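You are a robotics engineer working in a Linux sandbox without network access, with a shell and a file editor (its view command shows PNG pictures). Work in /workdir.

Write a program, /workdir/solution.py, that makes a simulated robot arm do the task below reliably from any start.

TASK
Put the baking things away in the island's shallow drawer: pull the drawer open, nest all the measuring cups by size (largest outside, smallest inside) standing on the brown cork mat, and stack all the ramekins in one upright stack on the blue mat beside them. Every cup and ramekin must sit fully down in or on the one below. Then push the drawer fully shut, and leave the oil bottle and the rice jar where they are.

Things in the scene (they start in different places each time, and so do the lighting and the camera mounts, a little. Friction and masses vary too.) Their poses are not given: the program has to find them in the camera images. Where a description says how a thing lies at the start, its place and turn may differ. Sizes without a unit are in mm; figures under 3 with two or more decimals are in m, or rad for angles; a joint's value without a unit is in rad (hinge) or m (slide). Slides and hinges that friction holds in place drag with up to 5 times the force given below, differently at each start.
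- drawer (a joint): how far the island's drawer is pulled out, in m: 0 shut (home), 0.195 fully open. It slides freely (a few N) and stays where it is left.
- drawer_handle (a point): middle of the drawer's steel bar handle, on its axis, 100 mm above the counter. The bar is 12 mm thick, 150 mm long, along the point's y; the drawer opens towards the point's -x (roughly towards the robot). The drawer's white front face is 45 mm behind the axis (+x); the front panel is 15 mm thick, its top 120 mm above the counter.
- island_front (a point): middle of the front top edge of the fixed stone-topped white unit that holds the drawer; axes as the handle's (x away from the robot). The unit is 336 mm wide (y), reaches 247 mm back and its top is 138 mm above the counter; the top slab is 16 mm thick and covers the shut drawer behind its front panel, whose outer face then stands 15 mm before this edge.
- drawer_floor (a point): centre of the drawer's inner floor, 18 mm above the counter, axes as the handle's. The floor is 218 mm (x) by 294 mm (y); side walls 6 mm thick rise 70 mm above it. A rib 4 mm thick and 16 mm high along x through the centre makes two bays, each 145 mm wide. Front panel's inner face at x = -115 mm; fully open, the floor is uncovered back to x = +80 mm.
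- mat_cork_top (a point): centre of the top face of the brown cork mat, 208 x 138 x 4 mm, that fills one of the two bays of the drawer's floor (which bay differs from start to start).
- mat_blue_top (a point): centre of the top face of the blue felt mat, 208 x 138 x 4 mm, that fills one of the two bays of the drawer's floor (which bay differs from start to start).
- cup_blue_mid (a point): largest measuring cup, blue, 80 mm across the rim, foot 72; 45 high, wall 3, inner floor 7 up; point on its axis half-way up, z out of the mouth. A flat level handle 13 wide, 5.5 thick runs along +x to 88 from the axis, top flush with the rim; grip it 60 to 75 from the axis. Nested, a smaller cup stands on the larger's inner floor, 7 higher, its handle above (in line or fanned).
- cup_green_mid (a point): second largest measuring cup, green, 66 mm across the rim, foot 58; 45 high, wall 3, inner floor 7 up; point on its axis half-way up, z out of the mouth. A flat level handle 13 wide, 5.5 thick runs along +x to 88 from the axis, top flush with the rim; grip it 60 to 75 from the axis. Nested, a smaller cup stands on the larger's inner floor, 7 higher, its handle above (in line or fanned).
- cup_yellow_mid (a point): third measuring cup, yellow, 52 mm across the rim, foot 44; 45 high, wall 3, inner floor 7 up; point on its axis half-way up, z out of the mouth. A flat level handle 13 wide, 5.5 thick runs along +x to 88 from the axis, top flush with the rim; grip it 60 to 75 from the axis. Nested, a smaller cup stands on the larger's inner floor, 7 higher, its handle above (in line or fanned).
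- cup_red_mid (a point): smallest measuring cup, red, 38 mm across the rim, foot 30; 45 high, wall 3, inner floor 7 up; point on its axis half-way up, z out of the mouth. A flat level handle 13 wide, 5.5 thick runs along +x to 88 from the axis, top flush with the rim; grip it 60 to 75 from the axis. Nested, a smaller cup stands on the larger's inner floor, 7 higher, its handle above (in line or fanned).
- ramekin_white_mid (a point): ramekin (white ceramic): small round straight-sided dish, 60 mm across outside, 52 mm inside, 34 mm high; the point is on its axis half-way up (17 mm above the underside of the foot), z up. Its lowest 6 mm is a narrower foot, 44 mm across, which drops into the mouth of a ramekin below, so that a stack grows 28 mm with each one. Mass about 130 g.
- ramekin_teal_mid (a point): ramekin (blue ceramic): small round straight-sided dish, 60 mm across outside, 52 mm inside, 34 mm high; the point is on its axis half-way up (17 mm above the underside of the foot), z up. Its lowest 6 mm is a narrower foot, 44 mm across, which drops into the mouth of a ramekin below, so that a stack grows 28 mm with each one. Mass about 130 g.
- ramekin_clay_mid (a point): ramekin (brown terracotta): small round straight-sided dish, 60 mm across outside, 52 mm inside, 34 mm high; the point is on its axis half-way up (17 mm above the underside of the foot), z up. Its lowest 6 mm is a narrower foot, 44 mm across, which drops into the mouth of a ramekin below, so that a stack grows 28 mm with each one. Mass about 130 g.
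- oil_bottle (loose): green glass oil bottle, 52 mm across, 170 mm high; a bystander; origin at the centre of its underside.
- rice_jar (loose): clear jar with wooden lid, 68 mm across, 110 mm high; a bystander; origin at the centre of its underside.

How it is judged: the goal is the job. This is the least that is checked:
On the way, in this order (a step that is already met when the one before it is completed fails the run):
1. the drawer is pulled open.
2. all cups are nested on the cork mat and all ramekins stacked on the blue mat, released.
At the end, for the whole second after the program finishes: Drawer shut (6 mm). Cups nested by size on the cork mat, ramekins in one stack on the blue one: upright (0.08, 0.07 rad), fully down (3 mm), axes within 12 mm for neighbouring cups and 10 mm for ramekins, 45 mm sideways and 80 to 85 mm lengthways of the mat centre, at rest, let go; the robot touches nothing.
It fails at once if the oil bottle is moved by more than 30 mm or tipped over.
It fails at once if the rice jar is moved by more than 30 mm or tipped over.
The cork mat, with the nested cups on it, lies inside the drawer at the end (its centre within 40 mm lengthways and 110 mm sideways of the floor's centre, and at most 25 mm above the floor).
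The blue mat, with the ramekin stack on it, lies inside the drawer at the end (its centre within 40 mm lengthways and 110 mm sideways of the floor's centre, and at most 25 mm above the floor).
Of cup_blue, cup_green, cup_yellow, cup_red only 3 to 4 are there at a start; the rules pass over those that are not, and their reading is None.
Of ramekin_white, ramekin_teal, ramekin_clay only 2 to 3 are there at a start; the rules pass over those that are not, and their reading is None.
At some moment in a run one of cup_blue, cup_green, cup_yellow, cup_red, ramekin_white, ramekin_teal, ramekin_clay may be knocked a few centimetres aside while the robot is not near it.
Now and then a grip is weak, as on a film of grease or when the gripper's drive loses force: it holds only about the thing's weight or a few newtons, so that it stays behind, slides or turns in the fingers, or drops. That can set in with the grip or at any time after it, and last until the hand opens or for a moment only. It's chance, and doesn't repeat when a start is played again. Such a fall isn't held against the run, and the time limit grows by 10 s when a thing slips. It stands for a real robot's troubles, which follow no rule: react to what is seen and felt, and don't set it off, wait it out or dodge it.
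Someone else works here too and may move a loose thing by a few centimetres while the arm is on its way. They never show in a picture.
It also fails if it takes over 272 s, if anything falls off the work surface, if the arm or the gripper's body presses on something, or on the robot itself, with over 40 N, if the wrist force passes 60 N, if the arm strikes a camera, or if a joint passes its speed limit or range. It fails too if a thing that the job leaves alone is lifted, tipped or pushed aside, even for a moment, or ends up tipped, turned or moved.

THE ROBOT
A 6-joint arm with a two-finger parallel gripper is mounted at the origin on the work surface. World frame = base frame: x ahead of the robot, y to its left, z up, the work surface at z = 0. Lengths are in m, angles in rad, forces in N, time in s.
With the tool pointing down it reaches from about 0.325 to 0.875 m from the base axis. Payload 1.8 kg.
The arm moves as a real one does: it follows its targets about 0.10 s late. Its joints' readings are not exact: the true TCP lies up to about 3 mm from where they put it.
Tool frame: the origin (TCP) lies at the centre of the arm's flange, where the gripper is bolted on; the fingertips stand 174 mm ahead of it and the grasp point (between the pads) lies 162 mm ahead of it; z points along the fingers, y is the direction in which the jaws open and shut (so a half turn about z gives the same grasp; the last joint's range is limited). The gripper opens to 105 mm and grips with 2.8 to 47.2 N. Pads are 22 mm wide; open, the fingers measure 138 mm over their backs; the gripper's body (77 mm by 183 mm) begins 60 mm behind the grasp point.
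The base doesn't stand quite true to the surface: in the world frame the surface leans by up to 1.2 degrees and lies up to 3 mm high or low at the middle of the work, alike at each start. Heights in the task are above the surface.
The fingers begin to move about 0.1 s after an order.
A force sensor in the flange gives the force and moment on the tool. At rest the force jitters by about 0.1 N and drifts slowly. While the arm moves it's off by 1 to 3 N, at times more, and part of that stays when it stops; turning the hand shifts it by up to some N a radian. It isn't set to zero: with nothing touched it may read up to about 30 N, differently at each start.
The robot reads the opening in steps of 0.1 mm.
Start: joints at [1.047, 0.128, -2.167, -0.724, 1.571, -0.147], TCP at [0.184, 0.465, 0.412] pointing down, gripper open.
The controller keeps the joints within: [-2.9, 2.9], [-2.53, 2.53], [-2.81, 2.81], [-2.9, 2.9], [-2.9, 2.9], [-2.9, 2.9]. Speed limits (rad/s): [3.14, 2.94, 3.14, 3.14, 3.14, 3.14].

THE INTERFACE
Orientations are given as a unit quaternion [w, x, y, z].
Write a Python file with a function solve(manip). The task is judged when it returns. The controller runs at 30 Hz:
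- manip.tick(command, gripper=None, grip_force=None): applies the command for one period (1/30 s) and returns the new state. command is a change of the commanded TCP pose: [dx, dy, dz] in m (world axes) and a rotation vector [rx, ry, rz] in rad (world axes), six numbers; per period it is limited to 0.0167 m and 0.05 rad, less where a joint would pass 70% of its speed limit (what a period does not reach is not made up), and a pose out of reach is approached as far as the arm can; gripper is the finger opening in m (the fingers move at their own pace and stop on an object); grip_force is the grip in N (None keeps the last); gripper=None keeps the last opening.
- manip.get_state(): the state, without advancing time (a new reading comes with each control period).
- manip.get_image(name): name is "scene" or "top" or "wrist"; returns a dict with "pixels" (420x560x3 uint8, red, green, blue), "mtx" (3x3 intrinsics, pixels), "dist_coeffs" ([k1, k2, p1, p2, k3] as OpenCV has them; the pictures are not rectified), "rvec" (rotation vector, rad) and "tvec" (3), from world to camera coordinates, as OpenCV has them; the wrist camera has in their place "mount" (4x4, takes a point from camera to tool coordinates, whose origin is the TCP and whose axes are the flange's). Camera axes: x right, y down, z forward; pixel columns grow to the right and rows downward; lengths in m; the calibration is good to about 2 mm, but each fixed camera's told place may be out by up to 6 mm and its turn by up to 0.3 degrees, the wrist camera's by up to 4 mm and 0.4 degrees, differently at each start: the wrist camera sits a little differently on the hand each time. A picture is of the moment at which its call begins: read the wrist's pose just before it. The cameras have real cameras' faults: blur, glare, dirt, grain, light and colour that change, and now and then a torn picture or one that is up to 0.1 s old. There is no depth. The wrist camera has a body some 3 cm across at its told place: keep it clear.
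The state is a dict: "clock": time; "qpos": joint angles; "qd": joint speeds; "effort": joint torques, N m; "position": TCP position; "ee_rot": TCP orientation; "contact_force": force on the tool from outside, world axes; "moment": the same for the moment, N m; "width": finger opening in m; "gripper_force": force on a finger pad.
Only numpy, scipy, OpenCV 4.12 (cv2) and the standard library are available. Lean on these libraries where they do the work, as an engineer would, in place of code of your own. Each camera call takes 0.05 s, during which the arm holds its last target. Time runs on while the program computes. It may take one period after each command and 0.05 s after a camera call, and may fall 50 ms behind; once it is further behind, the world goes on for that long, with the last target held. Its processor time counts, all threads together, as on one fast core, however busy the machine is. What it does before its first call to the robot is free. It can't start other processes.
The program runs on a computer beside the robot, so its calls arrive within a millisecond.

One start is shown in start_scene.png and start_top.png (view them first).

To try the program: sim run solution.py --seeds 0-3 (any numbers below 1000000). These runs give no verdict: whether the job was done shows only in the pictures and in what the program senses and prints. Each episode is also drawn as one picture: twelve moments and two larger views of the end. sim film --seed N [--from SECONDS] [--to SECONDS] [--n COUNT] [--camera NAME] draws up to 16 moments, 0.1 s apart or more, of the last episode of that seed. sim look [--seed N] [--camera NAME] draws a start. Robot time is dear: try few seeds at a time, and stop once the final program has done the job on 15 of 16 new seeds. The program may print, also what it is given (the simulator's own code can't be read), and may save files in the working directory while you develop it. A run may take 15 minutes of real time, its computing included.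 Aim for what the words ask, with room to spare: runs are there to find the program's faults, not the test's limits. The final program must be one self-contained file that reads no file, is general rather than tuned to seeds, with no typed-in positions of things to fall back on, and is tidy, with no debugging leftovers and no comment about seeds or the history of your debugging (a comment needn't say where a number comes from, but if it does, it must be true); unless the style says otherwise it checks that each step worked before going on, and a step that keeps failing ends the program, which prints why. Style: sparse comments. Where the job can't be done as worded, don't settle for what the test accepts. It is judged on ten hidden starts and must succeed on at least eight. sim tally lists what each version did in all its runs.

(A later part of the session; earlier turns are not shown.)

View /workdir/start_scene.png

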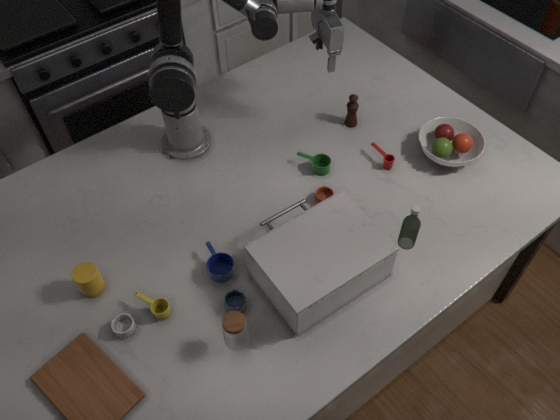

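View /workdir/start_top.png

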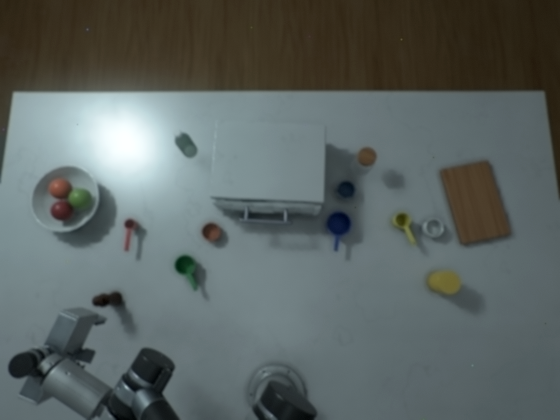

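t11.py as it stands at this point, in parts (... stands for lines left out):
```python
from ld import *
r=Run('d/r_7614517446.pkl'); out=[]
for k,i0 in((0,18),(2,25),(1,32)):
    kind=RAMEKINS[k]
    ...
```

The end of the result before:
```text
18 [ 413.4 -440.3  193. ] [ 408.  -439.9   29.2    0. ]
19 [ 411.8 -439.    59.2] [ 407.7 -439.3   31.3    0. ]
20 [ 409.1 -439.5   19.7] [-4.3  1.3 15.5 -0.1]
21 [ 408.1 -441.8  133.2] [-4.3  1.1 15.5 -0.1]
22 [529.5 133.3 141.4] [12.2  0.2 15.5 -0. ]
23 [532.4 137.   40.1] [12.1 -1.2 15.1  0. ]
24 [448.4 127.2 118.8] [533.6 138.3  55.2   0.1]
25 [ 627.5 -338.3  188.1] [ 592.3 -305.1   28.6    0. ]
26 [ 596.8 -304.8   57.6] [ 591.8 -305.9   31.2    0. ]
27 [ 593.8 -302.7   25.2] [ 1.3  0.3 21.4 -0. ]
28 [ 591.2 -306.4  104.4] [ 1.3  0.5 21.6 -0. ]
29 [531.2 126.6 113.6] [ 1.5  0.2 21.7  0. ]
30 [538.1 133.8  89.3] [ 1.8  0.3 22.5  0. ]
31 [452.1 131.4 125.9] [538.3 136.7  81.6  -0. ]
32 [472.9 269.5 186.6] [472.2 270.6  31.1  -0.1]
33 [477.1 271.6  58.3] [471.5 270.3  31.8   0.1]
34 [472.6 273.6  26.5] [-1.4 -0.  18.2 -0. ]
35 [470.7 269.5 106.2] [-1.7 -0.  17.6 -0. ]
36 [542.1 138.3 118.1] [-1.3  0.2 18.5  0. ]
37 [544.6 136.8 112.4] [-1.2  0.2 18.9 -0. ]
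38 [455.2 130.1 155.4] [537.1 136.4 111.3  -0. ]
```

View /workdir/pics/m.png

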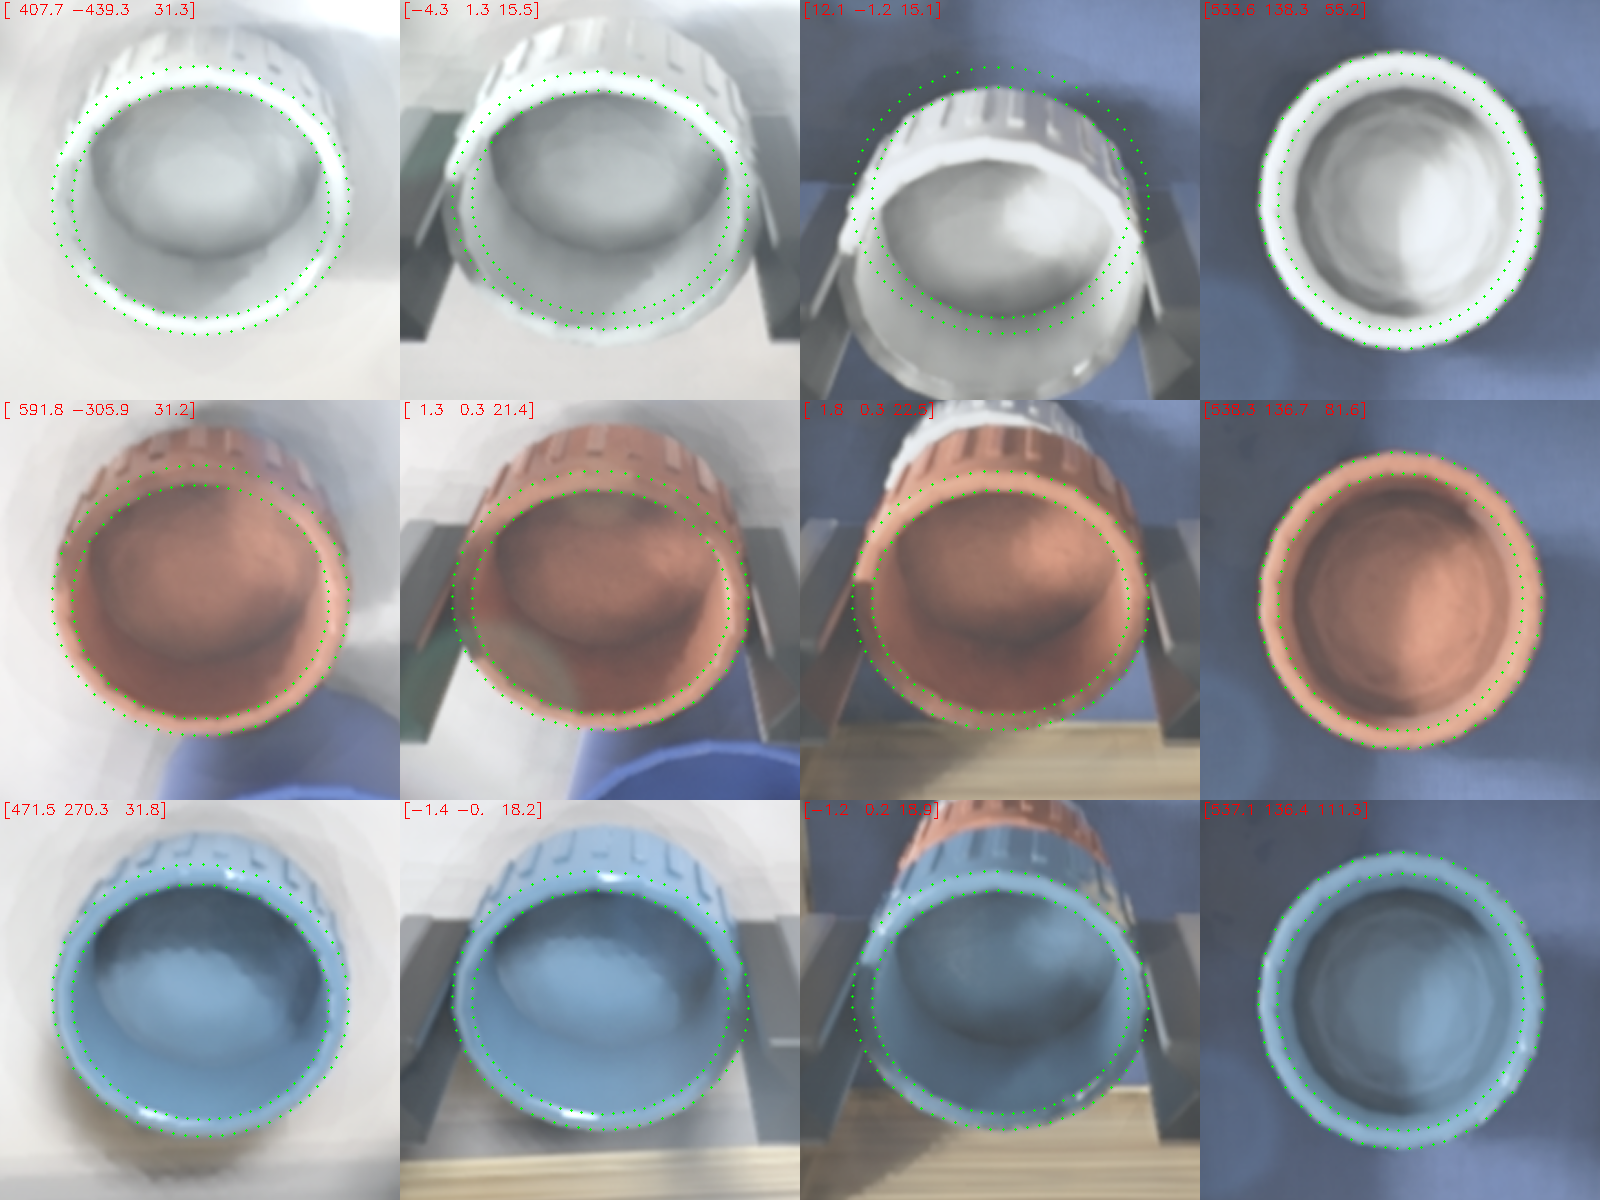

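```bash
cd /workdir; python3 - <<'E'
s=open('solution.py').read()
def rep(a,b,n=1):
    global s
    assert s.count(a)>=1,a
    s=s.replace(a,b)
def between(a,b,new):
    global s
    i=s.index(a); j=s.index(b,i) if b else len(s)
    s=s[:i]+new+s[j:]
rep("FAN = 0.35\n","")
rep("TRAY = rectangle(0.063, 0.260, 0.153, 0.088)","TRAY = join(rectangle(0.060, 0.290, 0.153, 0.088), rectangle(0.066, 0.284, 0.147, 0.088),\n            rectangle(0.066, 0.284, 0.002, 0.034))")
rep("    confirmed: bool = False\n    mishaps","    mishaps")
between("    def field(self, grid, z):","def merged_field",'''    @cached_property
    def edges(self):
        """Per pixel: the edge's direction as a doubled angle times a saturating strength, and visibility."""
        log = cv2.GaussianBlur(cv2.log(self.rgb + 0.15), (0, 0), 0.7)
        gx, gy = cv2.Scharr(log, -1, 1, 0, scale=1 / 32), cv2.Scharr(log, -1, 0, 1, scale=1 / 32)
        xx, yy, xy = (cv2.transform(g, np.ones((1, 3))) for g in (gx * gx, gy * gy, gx * gy))
        seen = np.float32(self.valid)
        gain = seen / (xx + yy + 0.035 ** 2)
        return cv2.merge([(yy - xx) * gain, 2 * xy * gain, seen])

    def field(self, grid, z):
        """The edges laid on a level plane, in world directions."""
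        return cv2.transform(self.flatten(self.edges, grid, z), level(0, 0, 0, 2 * heading(self.camera))[:3, :3])

    def agreement(self, outline, T):
        """How well the visible part of an outline at any pose follows the edges."""
        pts, dirs = outline
        uv = self.project(apply(T, pts))
        du, dv = (self.project(apply(T, pts + 1e-4 * dirs)) - uv).T
        angle = -2 * np.arctan2(dv, du)
        a, b, seen = lookup(self.edges, uv).T
        return np.sum(a * np.cos(angle) + b * np.sin(angle)) / max(seen.sum(), 0.6 * len(pts))


''')
rep("        self.cached_field = None\n","")
rep("from dataclasses import dataclass, replace\n","from dataclasses import dataclass, replace\nfrom functools import cached_property\n")
between("def find_item(view","def find_items",'''def fit_item(views, kind, at):
    """Refine an upright item's place and heading at a known height."""
    x, share = fit_edges(views, top_outline(kind), lambda x: level(x[0], x[1], at[2], x[2]), [at[0], at[1], at[3]],
                         [0.003, 0.003, 0.05])
    return np.array([x[0], x[1], at[2], x[2] if kind.cup else at[3]]), share


def find_item(view, kind, near, reach, heights):
    """Pose of an upright item whose rim is at one of the heights, or None."""
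    grid = Grid(near, reach + kind.radius, 0.001)
    rims = [r for z in heights for r in rims_in(view, [kind], grid, z, 0.33)]
    for _, _, centre in sorted(rims, key=lambda r: -r[0])[:3]:
        yaw, clear = find_handle(view, kind, centre) if kind.cup else (0.0, 1.0)
        at, share = fit_item([view], kind, [*centre, yaw])
        if clear > 0.3 and share > 0.35:
            return at
    return None


def pivoted(held, angle):
    """A cup held by its handle that has swung down about the pads."""
    pin = np.array([0, 0, held[2] - 0.003])
    return level(*pin) @ pose(Rot.from_euler("y", angle), 0) @ level(*-pin) @ level(*held)


def find_held(view, kind, held):
    """(pose, swing) of a gripped item in a view taken in the hand's frame, or None if it is not there."""
    outline = rim(kind)
    if held[0] > 0.03:
        guesses = [(held, angle) for angle in np.arange(-0.06, 1.6, 0.02)]
    else:
        guesses = [(held - [0, 0, drop, 0], 0.0) for drop in np.arange(-0.002, 0.021, 0.001)]
        if not kind.cup:
            pts, dirs = (part[circle(1)[0][:, 0] > 0.6] for part in circle(kind.radius))
            outline = join(outline, (apply(level(0, 0, -kind.rise, -held[3]), pts), apply(level(0, 0, 0, -held[3]), dirs)))
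    best = (0.0, None, None)
    for at, angle in guesses:
        still = abs(angle) < 0.01 and abs(at[2] - held[2]) < 0.0005
        for dx, dy in corners(np.linspace(-0.003, 0.003, 7), (-0.002, -0.001, 0, 0.001, 0.002), (0,))[:, :2] if still else [(0, 0)]:
            moved = at + [dx, dy, 0, 0]
            score = view.agreement(outline, pivoted(moved, angle)) * (1.2 if still else 1)
            best = max(best, (score, moved, angle), key=lambda b: b[0])
    score, at, angle = best
    if score < 0.27 or not right_colour(view, kind, pivoted(at, angle)):
        return None
    return (fit_item([view], kind, at)[0] if abs(angle) < 0.01 else at), angle


''')
rep('''            at, _ = fit_edges(seen_in, top_outline(kind), lambda x: level(*x), at, [0.003] * 3 + [0.05])
            items[kind] = Item(kind, at)
''','''            items[kind] = Item(kind, fit_item(seen_in, kind, at)[0])
''')
between("class Job:",None,'''class Job:
    def __init__(self, manip):
        self.manip = manip
        self.arm = Arm(manip)
        shot = manip.get_image("wrist")
        self.maps = cv2.initUndistortRectifyMap(shot["mtx"], shot["dist_coeffs"], None, shot["mtx"],
                                                shot["pixels"].shape[1::-1], cv2.CV_32FC1)
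        self.mount = self.island = self.clutter = self.plane = self.cork_side = None
        self.opened = 0.0
        self.loose = []
        self.stacks = {True: [], False: []}  # by Kind.cup, bottom first

    def say(self, text):
        print(f"{self.arm.state['clock']:6.1f} s  {text}")

    # -- the layout

    def ground(self, at):
        return float(self.plane @ [at[0], at[1], 1])

    def drawer(self, opened=None):
        return self.island @ level(-(self.opened if opened is None else opened), 0, 0)

    def in_drawer(self, at):
        x, y, _ = apply(np.linalg.inv(self.drawer()), at[:3])
        return 0.06 < x < 0.29 and abs(y) < 0.15

    def in_drawer_path(self, item, margin):
        x, y, _ = apply(np.linalg.inv(self.island), item.points()).T
        return np.any((x > 0.045 - STROKE - margin) & (x < 0.06) & (np.abs(y) < 0.161 + margin))

    def home(self, kind):
        """Rim centre of an item that stands on its mat, in the middle of what the open drawer uncovers."""
        x, y = (0.008, self.cork_side * BAY) if kind.cup else (-0.018, -self.cork_side * (BAY - 0.003))
        return apply(self.drawer(), [FLOOR_X + x, y, MAT_TOP + kind.height])

    def rim_heights(self, kind, at):
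        """The heights at which an upright item's rim can be near a place."""
        floor = self.ground(at) + kind.height
        if not self.opened > 0.1 or np.linalg.norm(apply(self.drawer(), [FLOOR_X, 0, 0])[:2] - at[:2]) > 0.27:
            return [floor]
        return [floor] + [floor + MAT_TOP + n * kind.rise for n in range(len(self.stacks[kind.cup]) + 1)]

    def obstacles(self, *but, opened=None):
        items = self.loose + self.stacks[True] + self.stacks[False]
        return np.vstack([self.clutter, apply(self.island, SLAB[0]),
                          apply(self.drawer(opened), join(BAR, PANEL, TRAY)[0])]
                         + [item.points() for item in items if item not in but])

    # -- looking

    def shoot(self):
        self.arm.state = self.manip.get_state()
        return self.arm.flange(), self.arm.state["width"], self.manip.get_image("wrist")

    def look(self):
        self.arm.still()
        flange, width, shot = self.shoot()
        return View(shot, self.maps, flange, self.mount, width)

    def look_down_on(self, at, yaw, height):
        """A picture with the camera straight above a point."""
        self.travel(hand_for(np.r_[at[:2], height, yaw], [self.mount[0, 3], -self.mount[1, 3], 0, 0]), WIDE)
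        return self.look()

    def sweep(self):
        """Pictures of the whole work area, taken from a zigzag above it."""
        self.arm.lift(max(self.arm.hand[2], CRUISE))
        self.arm.tick(gripper=WIDE)
        stops = [(0.28, 0.5), (0.44, 0.52), (0.66, 0.36), (0.34, 0.30), (0.58, 0.15)]
        stops += [(0.41, 0)] + [(x, -y) for x, y in reversed(stops)]
        taken = []
        for x, y in stops if self.arm.hand[1] > 0 else stops[::-1]:
            self.arm.move([x, y, 0.34, 0, -0.2, 0])
            self.arm.still()
            taken.append(self.shoot())
        if self.mount is None:
            self.mount = true_mount([shot for _, _, shot in taken], self.maps)
        return [View(shot, self.maps, flange, self.mount, width) for flange, width, shot in taken]

    def survey(self):
        for _ in range(2):
            views = self.sweep()
            self.island, self.loose = find_island(views), list(find_items(views).values())
            cups = sum(item.kind.cup for item in self.loose)
            if self.island is not None and cups >= 3 and len(self.loose) - cups >= 2:
                break
        else:
            raise Failure("cannot find the island, three cups and two ramekins")
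        self.clutter = find_clutter(views, self.loose, self.island)
        self.say("found " + ", ".join(item.kind.name for item in self.loose))
        self.feel_counter()
        self.say(f"plane {self.plane * 1000}")
        for item in self.loose:
            item.at[2] = self.ground(item.at) + item.kind.height
        lean = pose(Rot.from_rotvec([self.plane[1], -self.plane[0], 0]), 0)

        def place(x):
            return level(x[0], x[1], self.ground(x)) @ lean @ level(0, 0, 0, x[2])

        self.island = place(fit_edges(views, join(BAR, SLAB_FRONT), place,
                                      [*self.island[:2, 3], heading(self.island)], [0.005, 0.005, 0.03])[0])

    def feel_counter(self):
        """Fit the counter's plane to a touch on either side and one on the island's top."""
        obstacles = self.obstacles()
        spots = corners(np.arange(0.26, 0.5, 0.02), np.arange(0.26, 0.47, 0.02), (0,))

        def bare_spot(side):
            def merit(spot):
                clear = np.linalg.norm(obstacles[:, :2] - spot[:2], axis=1).min()
                return min(clear, 0.08) + room(upright(*spot, 0), hand_boxes(0), obstacles) + 0.05 * spot[0]
            return max(spots * [1, side, 1], key=merit)

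        side = np.sign(self.arm.hand[1])
        slab = np.r_[apply(self.island, [0.12, 0, 0])[:2], 0.138]
        touches = []
        for spot in bare_spot(side), slab, bare_spot(-side):
            self.travel(upright(*spot[:2], spot[2] + 0.014, 0), 0)
            self.arm.settle(0.0015)
            touch = self.arm.feel(DOWN, 0.03, 0.01, 2.5)
            if touch is None:
                raise Failure("cannot feel the counter")
            touches.append(touch[:3] - [0, 0, spot[2]])
        touches = np.array(touches)
        self.plane = np.linalg.solve(np.c_[touches[:, :2], np.ones(3)], touches[:, 2])

    def sight(self, item, reach, view=None):
        """Look for an item near where it was last seen and update its pose."""
        for _ in range(2):
            at = find_item(view or self.look(), item.kind, item.at, reach, [item.at[2]])
            if at is not None:
                item.at = at
                return True
            view = None
        return False

    def refresh(self, view, *but):
        """Update the loose items that a picture shows whole: they may have been moved."""
        for item in self.loose:
            if item not in but and view.sees(item.points()).mean() > 0.8:
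                at = find_item(view, item.kind, item.at, 0.05, [item.at[2]])
                if at is not None:
                    item.at = at

    def search(self, item):
        """Find an item that has gone astray: first close by, then everywhere."""
        kind = item.kind
        azimuth = np.arctan2(item.at[1], item.at[0])
        for shift in (0.03, 0), (0.03, 0.08), (0.03, -0.08):
            spot = apply(level(*item.at[:2], 0, azimuth), [*shift, 0])
            spot *= np.clip(np.hypot(*spot[:2]), 0.45, 0.8) / np.hypot(*spot[:2])
            at = find_item(self.look_down_on(spot, azimuth, 0.26), kind, item.at, 0.15, self.rim_heights(kind, item.at))
            if at is not None:
                item.at = at
                return
        at = find_items(self.sweep()).get(kind)
        if at is None:
            raise Failure(f"cannot find the {kind.name} standing upright")
        item.at = np.r_[at.at[:2], self.ground(at.at) + kind.height, at.at[3]]

    # -- moving about

    def travel(self, goal, opening):
        """Move the empty hand up, across and down, setting its jaws on the way."""
        arm = self.arm
        boxes = np.vstack([hand_boxes(opening), hand_boxes(arm.state["width"])])
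        boxes[0, 2:4] = -boxes[:, 3][[0, 4]].max(), boxes[:, 3][[0, 4]].max()
        height = max(safe_height(arm.hand, goal, boxes, self.obstacles()),
                     CRUISE if np.linalg.norm((goal - arm.hand)[:2]) > 0.12 else 0)
        arm.lift(max(arm.hand[2], height))
        arm.tick(gripper=opening)
        arm.move(np.r_[goal[:2], max(goal[2], height), goal[3:]])
        if abs(arm.state["width"] - opening) > 0.004:
            arm.jaws(opening)
        arm.lift(goal[2])

    # -- the drawer

    def bar_hand(self, opened, z=0.088):
        """The hand round the bar. It leans as the drawer comes out, to stay within reach."""
        return np.r_[apply(self.drawer(opened), [0, 0, z]), heading(self.island) + np.pi / 2, 0,
                     0.22 * np.clip(opened / STROKE, 0, 1)]

    def measure_drawer(self):
        """Read from a picture how far the drawer is out. Returns that picture."""
        for _ in range(3):
            view = self.look_down_on(apply(self.drawer(), [0.03 + 0.45 * self.opened, 0, 0]), heading(self.island), 0.24)
            outs = np.arange(-0.004, STROKE + 0.006, 0.001)
            scores = [view.agreement(FRONT, self.drawer(out)) for out in outs]
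            out, share = fit_edges([view], FRONT, lambda x: self.drawer(x[0]), [outs[np.argmax(scores)]], 0.002)
            if max(scores) > 0.25 and share > 0.25:
                self.opened = out[0]
                return view
        raise Failure("cannot see the drawer's handle")

    def slide_drawer(self, goal):
        """Move the drawer to one of its stops. The jaws only cage the bar, so that the stiff arm cannot bind it."""
        arm, sense = self.arm, 1 if goal else -1
        self.travel(self.bar_hand(self.opened, 0.145), 0.038)
        arm.lift(self.bar_hand(self.opened)[2], speed=0.15)
        arm.settle(0.001)
        arm.jaws(0.016, 45)
        rest = arm.state["contact_force"]
        near = goal - sense * 0.005
        if sense * (near - self.opened) < 0 or arm.move(
                self.bar_hand(near), 0.13, stop=lambda: np.linalg.norm(arm.state["contact_force"] - rest) > 35):
            arm.wait(0.1)
            arm.feel(-sense * self.island[:3, 0], 0.016, 0.009, 9)
        reached = (self.island[:3, 3] - arm.actual()[:3]) @ self.island[:3, 0]
        self.opened = float(np.clip(reached - sense * 0.002, 0, STROKE))
        arm.move(self.bar_hand(self.opened))
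        arm.jaws(0.038)
        arm.lift(0.145)

    def set_drawer(self, goal):
        for _ in range(3):
            self.slide_drawer(goal)
            felt = self.opened
            view = self.measure_drawer()
            self.say(f"drawer is {1000 * self.opened:.1f} mm out {1000 * felt:.1f}")
            if abs(self.opened - goal) < (0.008 if goal else 0.003):
                return view
        raise Failure("the drawer does not " + ("open" if goal else "shut"))

    def in_the_way(self, item):
        """Whether the opening drawer would meet the item, or leave no room to pick it up in its turn."""
        gone = [i for i in self.loose if not (i.kind.cup and item.kind.cup and i.kind.radius < item.kind.radius)]
        return self.in_drawer_path(item, 0.005) or best_grasp(item, self.obstacles(*gone, opened=STROKE)).room < ROOM

    def open_drawer(self):
        while True:
            if not any(map(self.in_the_way, self.loose)):
                self.refresh(self.look_down_on(apply(self.island, [0.04, 0, 0]), heading(self.island), 0.3))
            blocked = [(best_grasp(i, self.obstacles(i), True).room, i) for i in self.loose if self.in_the_way(i)]
            if not blocked:
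                break
            self.attempt(self.shift, max(blocked, key=lambda b: b[0])[1])
        view = self.set_drawer(STROKE)
        if self.cork_side is None:
            warmth = []
            for y in (-BAY, BAY):
                patch = corners(FLOOR_X + np.linspace(-0.08, 0, 9), y + np.linspace(-0.04, 0.04, 9), (MAT_TOP,))
                red, _, blue = np.median(view.colours(apply(self.drawer(), patch)), 0)
                warmth.append((red - blue) / (red + blue + 0.01))
            if abs(warmth[1] - warmth[0]) < 0.15:
                raise Failure("cannot tell the cork mat from the blue one")
            self.cork_side = np.sign(warmth[1] - warmth[0])

    # -- handling

    def pick(self, item, by_body):
        """Grip an item where it stands."""
        arm, name = self.arm, item.kind.name

        def plan():
            grasp = best_grasp(item, self.obstacles(item), by_body)
            if grasp.room < LEAST_ROOM:
                raise Mishap(f"no room to grip the {name}")
            return grasp

        grasp = plan()
        self.travel(np.r_[grasp.hand[:2], CRUISE, grasp.hand[3:]], WIDE)
        view = self.look()
        self.refresh(view, item)
        if not self.sight(item, 0.07, view):
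            self.search(item)
            raise Mishap(f"the {name} was not where it had been")
        for _ in range(3):
            grasp, before = plan(), item.at
            above = np.r_[grasp.hand[:2], item.at[2] + 0.025, grasp.hand[3:]]
            self.travel(above, grasp.opening)
            if not self.sight(item, 0.04):
                raise Mishap(f"lost sight of the {name}")
            if np.abs(item.at - before)[:2].max() < 0.004:
                break
        grasp = plan()
        above = np.r_[grasp.hand[:2], arm.hand[2], grasp.hand[3:]]
        if np.abs(above - arm.hand)[:2].max() > 0.005 or abs(above[3] - arm.hand[3]) > 0.05:
            self.travel(above, grasp.opening)
        arm.jaws(grasp.opening)
        arm.move(above)
        arm.settle(0.0012)
        if not arm.lift(grasp.hand[2], speed=0.08, stop=lambda: arm.jolt(DOWN) > 6):
            arm.hand = arm.actual() + [0, 0, 0.003, 0, 0, 0]
            arm.lift(above[2])
            raise Mishap(f"the fingers met something beside the {name}")
        arm.settle()
        hand = arm.actual()
        held = np.r_[apply(np.linalg.inv(level(*hand[:4])), item.at[:3]), item.at[3] - hand[3]]
        width = arm.jaws(0, 35 if grasp.width < 0.02 else 15)
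        if not -0.008 < width - grasp.width < 0.003:
            self.let_go(grasp.width)
            raise Mishap(f"missed the {name}")
        return Load(item, held * [1, 0, 1, 1], width)

    def let_go(self, width):
        self.arm.jaws(width + 0.010)
        self.arm.lift(self.arm.hand[2] + 0.035)

    def slipping(self, load):
        return abs(self.arm.state["width"] - load.width) > 0.0015

    def check_grip(self, load):
        """Measure the load's pose in the fingers. Raises Slip if it has slid, swung or gone."""
        for again in (True, False):
            _, width, shot = self.shoot()
            found = find_held(View(shot, self.maps, hand_pose(np.zeros(6)), self.mount, width), load.item.kind, load.held)
            if found and abs(found[1]) < 0.05 and load.held[2] - found[0][2] < 0.0035 and not self.slipping(load):
                load.held = np.r_[found[0][:2], load.held[2], found[0][3]]
                return
            if again:
                self.arm.wait(0.1)
        self.say(f"SLIP {found} held {load.held} width {width} was {load.width} force {self.arm.state['gripper_force']}")
        raise Slip(found if width > 0.003 else None)

    def haul(self, load, goal, speed=0.45):
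        if np.abs(goal - self.arm.hand).max() > 0.001:
            self.arm.move(goal, speed, stop=lambda: self.slipping(load))
            self.check_grip(load)

    def bring(self, load, goal):
        """Carry the load up and across, no lower than the goal and than what lies between."""
        arm = self.arm
        height = max(safe_height(arm.hand, goal, load.boxes(), self.obstacles(load.item)), goal[2])
        if height > arm.hand[2] + 0.002:
            self.haul(load, np.r_[arm.hand[:2], height, arm.hand[3:]])
        self.haul(load, np.r_[goal[:2], height, goal[3:]])

    def set_down(self, load, seat, entry=0.0):
        """Lower the load onto a seat and release it if it lands where it should."""
        arm = self.arm

        def over(height):
            return turnable(hand_for(seat, load.held)) + [0, 0, height, 0, 0, 0]

        self.bring(load, over(entry + 0.014))
        self.haul(load, over(entry + 0.008), 0.2)
        arm.move(over(entry + 0.004))
        arm.settle()
        touch = arm.feel(DOWN, entry, 0.035, 2.5) if entry > 0.02 else None
        if touch is None:
            touch = arm.feel(DOWN, arm.hand[2] - over(-0.004)[2], 0.011, 2.2)
        self.debug = (None if touch is None else round(1000 * (touch[2] - over(0)[2]), 1), load.held)
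        if touch is None or touch[2] > over(0.0035)[2]:
            self.say(f"odd landing {self.debug}")
            if entry:
                self.check_grip(load)
                self.haul(load, over(entry + 0.014), 0.1)
                return False
        load.item.at = np.r_[apply(level(*arm.actual()[:4]), load.held[:3]), arm.hand[3] + load.held[3]]
        self.let_go(load.width)
        return True

    def carry(self, item, by_body, deliver):
        """Pick an item up and deliver it. If it slips, put it down for a fresh grip, or find where it fell."""
        load = self.pick(item, by_body)
        try:
            self.arm.lift(self.arm.hand[2] + 0.012, speed=0.08)
            self.arm.wait(0.1)
            self.check_grip(load)
            deliver(load)
        except Slip as slip:
            if slip.args[0] is None or not self.put_back(load, *slip.args[0]):
                item.at = np.r_[apply(level(*self.arm.hand[:4]), load.held[:3]), item.at[3]]
                self.let_go(load.width)
                self.search(item)
            raise Mishap(f"the {item.kind.name} slipped") from None

    def put_back(self, load, held, swing):
        """Return a slipping load to where it stood; a cup that has swung is rolled upright on the edge of its foot."""
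        arm, item = self.arm, load.item
        arm.tick(grip_force=45)
        back = turnable(hand_for(item.at, held))
        edge = apply(level(0, 0, 0, -held[3]), [item.kind.radius - 0.004, 0, -item.kind.height])

        def tipped(angle):
            shift = apply(level(*held), edge) - apply(pivoted(held, angle), edge)
            return back + np.r_[apply(level(0, 0, 0, back[3]), shift), 0, 0, 0]

        def dropped():
            return arm.state["width"] < 0.003

        goal = tipped(swing)
        if np.linalg.norm((goal - arm.hand)[:2]) > 0.02 and arm.hand[2] > goal[2] + 0.01 or np.linalg.norm((back - arm.hand)[:2]) > 0.02:
            boxes = replace(load, held=held - [0, 0, goal[2] - back[2], 0]).boxes()
            height = max(safe_height(arm.hand, goal, boxes, self.obstacles(item)), arm.hand[2], goal[2] + 0.01)
            for stop in np.r_[arm.hand[:2], height, arm.hand[3:]], np.r_[goal[:2], height, goal[3:]]:
                if not arm.move(stop, 0.2, stop=dropped):
                    return False
            if not arm.move(goal + [0, 0, 0.008, 0, 0, 0], 0.12, stop=dropped):
                return False
            arm.feel(DOWN, 0.01, 0.011, 2.2)
        arm.tick(grip_force=3)
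        for angle in np.arange(swing - 0.1, 0, -0.1):
            arm.move(tipped(angle), 0.1)
        arm.move(back, 0.03)
        arm.wait(0.1)
        self.let_go(load.width)
        return True

    def free_spot(self, load):
        """The nearest place on the counter that is out of the drawer's way and easy to pick from."""
        item = load.item
        now, later = self.obstacles(item), self.obstacles(item, opened=STROKE)
        spots = corners(np.arange(0.15, 0.69, 0.015), np.arange(-0.54, 0.55, 0.015), (0,))
        spots = spots[(np.hypot(*spots.T[:2]) > 0.37) & (np.hypot(*spots.T[:2]) < 0.74)]
        spots = spots[np.abs(apply(np.linalg.inv(self.island), spots)[:, 1]) > 0.22]
        for spot in spots[np.argsort(np.linalg.norm(spots - item.at[:3], axis=1))]:
            close = later[np.abs(later[:, :2] - spot[:2]).max(1) < 0.24]
            if np.linalg.norm(close[:, :2] - spot[:2], axis=1).min(initial=1) < item.kind.radius + 0.03:
                continue
            azimuth = np.arctan2(spot[1], spot[0])
            yaws = azimuth + np.pi + np.array([0, -0.5, 0.5]) if item.kind.cup else (item.at[3], azimuth + load.held[3])
            for yaw in yaws:
                there = Item(item.kind, np.r_[spot[:2], self.ground(spot) + item.kind.height, yaw])
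                hand = turnable(hand_for(there.at, load.held))
                if (hand is not None and not self.in_drawer_path(there, 0.025) and spacing(there, close) > 0.03
                        and room(hand, hand_boxes(load.width + 0.01), now) > 0.012
                        and best_grasp(there, close).room > 0.018):
                    return there.at
        raise Failure(f"no free place for the {item.kind.name}")

    def shift(self, item):
        self.carry(item, True, lambda load: self.set_down(load, self.free_spot(load)))
        item.mishaps += 1
        self.say(f"moved the {item.kind.name} out of the way {self.debug}")

    def drag(self, item):
        """Draw an item that stands too close to the drawer's walls to mid-bay, with the shut fingers inside it."""
        arm = self.arm
        self.look_down_on(item.at, heading(self.island), 0.16)
        if not self.sight(item, 0.05):
            self.search(item)
        y = apply(np.linalg.inv(self.drawer()), item.at[:3])[1]
        way = apply(self.drawer(), [FLOOR_X - 0.015, np.sign(y) * BAY, 0])[:2] - item.at[:2]
        play = item.kind.radius - item.kind.wall - 0.018
        hand = upright(*item.at[:2], item.at[2] - 0.014, heading(self.island))
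        if play < 0.004 or room(hand, hand_boxes(0), self.obstacles(item)) < LEAST_ROOM:
            raise Failure(f"cannot get at the {item.kind.name}")
        self.travel(hand + [0, 0, 0.025, 0, 0, 0], 0)
        arm.settle(0.001)
        if arm.feel(DOWN, 0.025, 0.02, 3) is None:
            reach = way * (1 + play / np.linalg.norm(way))
            arm.move(hand + np.r_[reach, 0, 0, 0, 0], 0.04, stop=lambda: arm.jolt(np.r_[way / np.linalg.norm(way), 0]) > 8)
            arm.move(hand + np.r_[way, 0, 0, 0, 0], 0.04)
            item.at[:2] += way
        arm.lift(hand[2] + 0.04)
        item.mishaps += 1
        self.say(f"drew the {item.kind.name} away from the wall")

    # -- the stacks

    def check_stack(self, cup, view):
        """Whether a stack's top item is still at its height and well on the mat. Updates where the stack is."""
        stack = self.stacks[cup]
        if not stack:
            return True
        top = stack[-1]
        heights = [top.at[2] - n * top.kind.rise for n in range(1 if cup else len(stack))]
        at = find_item(view, top.kind, top.at, 0.06, heights)
        self.say(f"check {top.kind.name} {None if at is None else 1000 * (at - top.at)}")
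        if at is None or at[2] != top.at[2]:
            return False
        if np.linalg.norm((at - top.at)[:2]) > 0.003:
            for item in stack[:-1]:
                item.at[:2] += (at - top.at)[:2]
            top.at = at
            if cup and len(stack) > 1:
                below = find_item(view, stack[-2].kind, stack[-2].at, 0.004, [stack[-2].at[2]])
                if below is None:
                    return False
        x, y, _ = apply(np.linalg.inv(self.drawer()), top.at[:3])
        return abs(x - FLOOR_X) < 0.065 and abs(abs(y) - BAY) < 0.037

    def unstack(self, cup):
        """Count a stack's top item as loose again."""
        item = self.stacks[cup].pop()
        self.loose.append(item)
        self.search(item)
        self.say(f"the {item.kind.name} has to be placed again")

    def seat(self, load):
        """The load's pose on its stack, turned so that the hand has most room, or None if there is too little."""
        kind, stack = load.item.kind, self.stacks[load.item.kind.cup]
        centre = stack[-1].at[:3] + [0, 0, kind.rise] if stack else self.home(kind)
        for_hand, for_item = self.obstacles(load.item, *stack[:-1]), self.obstacles(load.item, *stack)
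        for_item = for_item[for_item[:, 2] > centre[2] - kind.height + 0.014]
        options = []
        for off in np.radians(np.arange(-90, 91, 5)):
            there = Item(kind, np.r_[centre, heading(self.island) + off + load.held[3]])
            hand = turnable(hand_for(there.at, load.held))
            if hand is not None:
                clear = min(room(hand, hand_boxes(load.width + 0.01), for_hand), spacing(there, for_item))
                # The first cup's handle points aside, leaving the other side to the next.
                wanted = 0.33 if kind.cup and not stack else 0
                options.append((min(clear, 0.008) - 0.003 * abs(off - wanted), clear, there.at))
        _, clear, at = max(options, key=lambda option: option[0])
        self.say(f"seat room {clear * 1000:.1f} off {wrap(at[3] - load.held[3] - heading(self.island)):.2f}")
        return at if clear > LEAST_ROOM else None

    def deliver(self, load):
        """Put the load on its stack. If the stack is not fit for it, put the load aside and undo the stack's top."""
        arm, kind = self.arm, load.item.kind
        stack = self.stacks[kind.cup]
        side = np.sign(apply(np.linalg.inv(self.island), load.item.at[:3])[1])
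        for _ in range(3):
            if stack:
                beside = apply(level(*stack[-1].at[:2], 0.18, heading(self.island)),
                               [-load.held[0] - 0.01, 0.13 * side, 0])
                self.bring(load, upright(*beside, heading(self.island)))
                if not any(self.check_stack(kind.cup, self.look_past(load)) for _ in range(2)):
                    break
            seat = self.seat(load)
            if seat is None:
                break
            if self.set_down(load, seat, kind.height - kind.rise if stack else 0.0):
                return
        self.set_down(load, self.free_spot(load))
        self.inspect(kind.cup, must_undo=True)
        raise Mishap(f"the {kind.name} did not go onto its stack")

    def look_past(self, load):
        view = self.look()
        body = np.vstack([circle(load.item.kind.radius)[0] - [0, 0, z] for z in (0, load.item.kind.height)])
        view.hide(apply(level(*self.arm.actual()[:4]) @ level(*load.held), body))
        return view

    def inspect(self, cup, must_undo=False):
        stack = self.stacks[cup]
        if stack and (must_undo or not any(
                self.check_stack(cup, self.look_down_on(stack[-1].at, heading(self.island), 0.17)) for _ in range(2))):
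            self.unstack(cup)

    def stow(self, item):
        kind, stack = item.kind, self.stacks[item.kind.cup]
        self.carry(item, False, self.deliver)
        felt = item.at
        view = self.look_down_on(felt, self.arm.hand[3], max(felt[2] + 0.045, 0.125))
        seen = self.sight(item, 0.012, view)
        play = stack[-1].kind.radius - kind.radius - kind.wall if stack and kind.cup else 0.004
        if not seen or stack and np.linalg.norm((item.at - stack[-1].at)[:2]) > min(play + 0.003, 0.011):
            self.search(item)
            raise Mishap(f"the {kind.name} did not settle")
        self.say(f"{kind.name} is put away; seen-felt {np.round(1000 * (item.at - felt), 1)}"
                 f" below {np.round(1000 * (item.at - stack[-1].at), 1) if stack else None} {self.debug}")
        self.loose.remove(item)
        stack.append(item)

    # -- the order of work

    def attempt(self, step, item):
        if item.mishaps >= TRIES:
            raise Failure(f"the {item.kind.name} has gone wrong {TRIES} times")
        try:
            step(item)
        except Mishap as mishap:
            item.mishaps += 1
            self.say(mishap)

    def next_step(self):
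        def grip_room(item, by_body=False):
            return best_grasp(item, self.obstacles(item), by_body).room

        cups = sorted((item for item in self.loose if item.kind.cup), key=lambda item: -item.kind.radius)
        ready = [item for item in self.loose if not item.kind.cup] + cups[:1]
        strays = [item for item in self.loose if self.in_drawer(item.at)]
        if strays:
            item = max(strays, key=lambda i: i.at[2])
            if item in ready and not self.stacks[item.kind.cup] and len(strays) == 1 and grip_room(item) > LEAST_ROOM:
                return self.attempt(self.stow, item)
            return self.attempt(self.shift if grip_room(item, True) > LEAST_ROOM else self.drag, item)
        item = max(ready, key=lambda i: min(grip_room(i), 0.012))
        if grip_room(item) > 0.004:
            return self.attempt(self.stow, item)
        if grip_room(item, True) > 0.004:
            return self.attempt(self.shift, item)
        neighbours = [i for i in self.loose if i is not item and grip_room(i, True) > 0.004
                      and best_grasp(item, self.obstacles(item, i)).room > 0.004]
        if neighbours:
            return self.attempt(self.shift, neighbours[0])
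        self.say(f"the open drawer leaves no room at the {item.kind.name}")
        item.mishaps += 1
        self.set_drawer(0.0)
        self.open_drawer()

    def run(self):
        self.survey()
        self.open_drawer()
        while self.loose:
            while self.loose:
                self.next_step()
            for cup in sorted(self.stacks, key=lambda c: np.linalg.norm(self.stacks[c][-1].at[:2] - self.arm.hand[:2])):
                self.inspect(cup)
        self.set_drawer(0.0)
        self.say("done")


def solve(manip):
    try:
        Job(manip).run()
    except Failure as failure:
        print(f"stopped: {failure}")
''')
rep("ROOM = 0.007\nTRIES = 5\n","ROOM, LEAST_ROOM = 0.007, 0.0025\nTRIES = 6\nDOWN = np.array([0.0, 0.0, -1.0])\n")
rep("SLAB_FRONT =","FRONT = join(BAR, PANEL)\nSLAB_FRONT =")
rep('''class Mishap(Exception):
    """A step failed and may be tried again."""
''','''class Mishap(Exception):
    """A step failed and may be tried again."""


class Slip(Exception):
    """The load moved in the fingers. Carries its new (pose, swing), or None if it is gone."""
''')
rep('''def turnable(hand):''','''def spacing(item, obstacles):
    near = obstacles[np.abs(obstacles[:, :2] - item.at[:2]).max(1) < 0.13, :2]
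    return np.linalg.norm(item.points()[:, None, :2] - near, axis=2).min(initial=0.04)


@dataclass
class Load:
    item: Item
    held: np.ndarray  # the item's pose relative to the fingertips
    width: float

    def boxes(self):
        x, y, z = apply(level(*self.held), top_outline(self.item.kind)[0]).T
        return np.vstack([hand_boxes(self.width), (x.min(), x.max(), y.min(), y.max(), z[0] - self.item.kind.height)])


def turnable(hand):''')
open('solution.py','w').write(s)
E
cat > t12.py <<'E'
from ld import *
r=Run('d/r_7614517446.pkl'); out=[]
for kind,ii,held in((RAMEKINS[0],range(20,24),[0,0,.027,0]),(RAMEKINS[2],range(27,31),[0,0,.0225,0]),(RAMEKINS[1],range(34,38),[0,0,.020,0]),(CUPS[0],[41,42],[.07,0,.0105,np.pi])):
    for i in ii:
        v=r.view(i,True); t=time.time(); f=find_held(v,kind,np.array(held)); print(i,f[0]*1000,f[1],v.agreement(rim(kind),pivoted(*f)),time.time()-t)
E
python3 t12.py; sh mkdev.sh; time sim run dev.py --seeds 2-5
```

```text
20 [ 1.   0.2 27.   0. ] 0.0 0.6240456661620634 0.11483383178710938
21 [ 0.9  0.3 27.   0. ] 0.0 0.6196185219137127 0.04675149917602539
22 [ 2.6 -0.  27.   0. ] 0.0 0.5551374656688213 0.045174360275268555
23 [ 2.5  0.1 27.   0. ] 0.0 0.6422821374857667 0.04579329490661621
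27 [ 2.   0.3 22.5  0. ] 0.0 0.6824826964377996 0.035297393798828125
28 [ 1.8  0.4 22.5  0. ] 0.0 0.6667381382481677 0.03963279724121094
29 [ 2.   0.1 22.5  0. ] 0.0 0.7439083451146599 0.039388179779052734
30 [ 1.8  0.3 22.5  0. ] 0.0 0.7418741183288626 0.03726363182067871
34 [-0.2 -0.2 20.   0. ] 0.0 0.6800826920812416 0.040921926498413086
35 [-0.1 -0.2 20.   0. ] 0.0 0.6790693233958109 0.04136371612548828
36 [-0.3  0.1 20.   0. ] 0.0 0.755778437981292 0.04238176345825195
37 [-0.5  0.1 20.   0. ] 0.0 0.7716026918219923 0.04368185997009277
41 [  69.6    0.3   10.5 3147.5] 1.3877787807814457e-17 0.7703767716434063 0.0491480827331543
42 [  69.6    0.4   10.5 3148. ] 1.3877787807814457e-17 0.7725456811290956 0.054436683654785156
seed 2: stopped at 181.00 s: the program stopped with an error, or used up its computing time (181.0 s, 2.82 s of it while the program computed)
  peaks (forces smoothed over 0.04 s; joint_speed as a share of its limit): {'wrist_N': 26.77, 'joint_speed': 0.63}; upsets: ['cup_blue was moved 19 mm at 19.1 s', 'ramekin_clay knocked at 53.3 s']
  printed:
    Traceback (most recent call last):
      File "/workdir/dev.py", line 1281, in solve
        pickle.dump(dict(log=m.log,shots=m.shots,mount=job.mount,island=job.island,clutter=job.clutter),open(name,'wb'))
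        ~~~~~~~~~~~^^^^^^^^^^^^^^^^^^^^^^^^^^^^^^^^^^^^^^^^^^^^^^^^^^^^^^^^^^^^^^^^^^^^^^^^^^^^^^^^^^^^^^^^^^^^^^^^^^^^^
    OSError: [Errno 27] File too large
      14.7 s  found white ramekin, blue cup, clay ramekin, blue ramekin, yellow cup, red cup, green cup
      31.5 s  plane [ 4.836  -2.6014 -2.0649]
      40.1 s  moved the blue ramekin out of the way (np.float64(-3.4), array([ 0.0016,  0.0005,  0.0217, -0.5016]))
      52.2 s  drawer is 194.5 mm out 195.0
      58.9 s  seat room 18.3 off 0.00
      66.4 s  white ramekin is put away; seen-felt [   2.5   -1.     0.  -231.1] below None (np.float64(-3.4), array([0.0005, 0.0004, 0.0215, 0.0397]))
      75.5 s  check white ramekin [1.2272 2.3862 0.     0.    ]
      75.5 s  seat room 8.5 off 0.00
      80.2 s  clay ramekin is put away; seen-felt [   2.7    0.7    0.  -673.4] below [ 4.8 -0.3 26.7  0. ] (np.float64(-1.3), array([0.0005, 0.0003, 0.0211, 0.4821]))
      89.6 s  check clay ramekin [-2.7279 -1.6846  0.      0.    ]
      89.6 s  seat room 8.0 off 0.00
      94.4 s  blue ramekin is put away; seen-felt [   3.1   -1.4    0.  1395.1] below [ 3.2 -0.1 25.1  0. ] (np.float64(-2.5), array([ 0.0012,  0.0017,  0.0211, -1.5865]))
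     100.7 s  seat room 10.3 off 0.35
     107.1 s  blue cup is put away; seen-felt [ 4.2  2.6  0.  15. ] below None (np.float64(-5.2), array([ 0.069 , -0.0009,  0.0093,  3.1299]))
     115.7 s  check blue cup [ -1.7539  -4.0978   0.     -24.9564]
     115.7 s  seat room 9.5 off -0.35
     118.4 s  odd landing (np.float64(5.6), array([0.0719, 0.0002, 0.0102, 3.1456]))
     120.5 s  check blue cup [ 0.626   0.4314  0.     -3.5162]
     120.5 s  seat room 9.2 off -0.35
     123.1 s  odd landing (np.float64(5.3), array([0.0719, 0.0002, 0.0102, 3.1456]))
     125.1 s  check blue cup [ 1.3602 -0.5621  0.      8.5816]
     125.1 s  seat room 9.4 off -0.35
     127.8 s  odd landing (np.float64(5.1), array([0.0719, 0.0001, 0.0102, 3.1466]))
     136.5 s  the blue cup has to be placed again
     136.5 s  the green cup did not go onto its stack
     141.7 s  seat room 8.5 off 0.35
     146.1 s  blue cup is put away; seen-felt [0.6 0.5 0.  6.6] below None (np.float64(-0.6), array([ 0.0693, -0.0011,  0.0111,  3.1294]))
     154.8 s  check blue cup [ -2.0994  -0.7855   0.     -17.7816]
     154.8 s  seat room 10.6 off -0.35
     159.5 s  green cup is put away; seen-felt [ 1.2 -0.7  0.  -8.6] below [   1.7    0.3    4.8 -687.9] (np.float64(-1.5), array([0.0715, 0.0004, 0.0101, 3.1549]))
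     167.7 s  check green cup [2.6657 1.2977 0.     1.9567]
     167.7 s  seat room 9.9 off 0.35
     174.8 s  the yellow cup did not settle
     179.5 s  drew the yellow cup away from the wall
    stopped: cannot get at the yellow cup
    d/r_8498889517.pkl
seed 3: stopped at 30.77 s: the force at the wrist passed 60 N (30.77 s, 2.67 s of it while the program computed)
  peaks (forces smoothed over 0.04 s; joint_speed as a share of its limit): {'wrist_N': 63.16, 'joint_speed': 0.49}; upsets: ['cup_blue was moved 25 mm at 18.3 s']
  printed:
      14.7 s  found blue cup, green cup, clay ramekin, yellow cup, blue ramekin, white ramekin
      30.7 s  plane [ 4.987  -2.457  -2.2792]
seed 4: stopped at 134.94 s: the force at the wrist passed 60 N (134.94 s, 3.48 s of it while the program computed)
  peaks (forces smoothed over 0.04 s; joint_speed as a share of its limit): {'wrist_N': 60.64, 'joint_speed': 0.54}
  printed:
      14.7 s  found red cup, blue cup, green cup, yellow cup, blue ramekin, white ramekin
      32.4 s  plane [ 5.4697 -2.5518 -2.4857]
      45.1 s  drawer is 193.7 mm out 195.0
      51.7 s  seat room 17.5 off 0.00
      57.1 s  odd landing (None, array([0.0009, 0.0014, 0.0223, 0.8399]))
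      59.0 s  blue ramekin is put away; seen-felt [   2.7   -1.1    0.  -845.4] below None (None, array([0.0009, 0.0014, 0.0223, 0.8399]))
      66.8 s  check blue ramekin [0.1091 2.6104 0.     0.    ]
      66.8 s  seat room 7.6 off 0.00
      72.2 s  the white ramekin did not settle
      81.3 s  odd landing (None, array([-0.0027,  0.0002,  0.0206,  0.2763]))
      81.8 s  moved the white ramekin out of the way (None, array([-0.0027,  0.0002,  0.0206,  0.2763]))
      89.0 s  check blue ramekin [ 2.9328 -3.08    0.      0.    ]
      89.0 s  seat room 7.4 off 0.00
      93.7 s  white ramekin is put away; seen-felt [ 2.1 -0.1  0.  29.1] below [ 3.6  0.  28.   0. ] (np.float64(0.1), array([ 0.0007,  0.0012,  0.0215, -0.0346]))
      99.3 s  seat room 10.1 off 0.35
     104.3 s  odd landing (None, array([0.0748, 0.0001, 0.0096, 3.1264]))
     105.9 s  blue cup is put away; seen-felt [-0.9  1.3  0.  30.1] below None (None, array([0.0748, 0.0001, 0.0096, 3.1264]))
     113.0 s  check blue cup [1.1531 2.5482 0.     2.5441]
     113.0 s  seat room 10.7 off -0.26
     118.4 s  green cup is put away; seen-felt [ -0.1  -0.7   0.  -15.7] below [   2.     1.5    6.2 -670.2] (np.float64(-0.5), array([0.0728, 0.0008, 0.0102, 3.1633]))
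     125.9 s  check green cup [ 1.7494  2.3918  0.     -6.4539]
     125.9 s  seat room 12.4 off 0.44
     132.6 s  the yellow cup did not settle
seed 5: stopped at 21.58 s: the force at the wrist passed 60 N (21.58 s, 2.92 s of it while the program computed)
  peaks (forces smoothed over 0.04 s; joint_speed as a share of its limit): {'wrist_N': 62.0, 'joint_speed': 0.41}
  printed:
      14.7 s  found blue cup, red cup, white ramekin, clay ramekin, yellow cup, green cup
seed 2 drawn, picture: /workdir/pics/film_28_2.png
seed 3 drawn, picture: /workdir/pics/film_28_3.png
seed 4 drawn, picture: /workdir/pics/film_28_4.png
seed 5 drawn, picture: /workdir/pics/film_28_5.png
4 run

real	8m17.274s
user	0m0.050s
sys	0m0.009s
```

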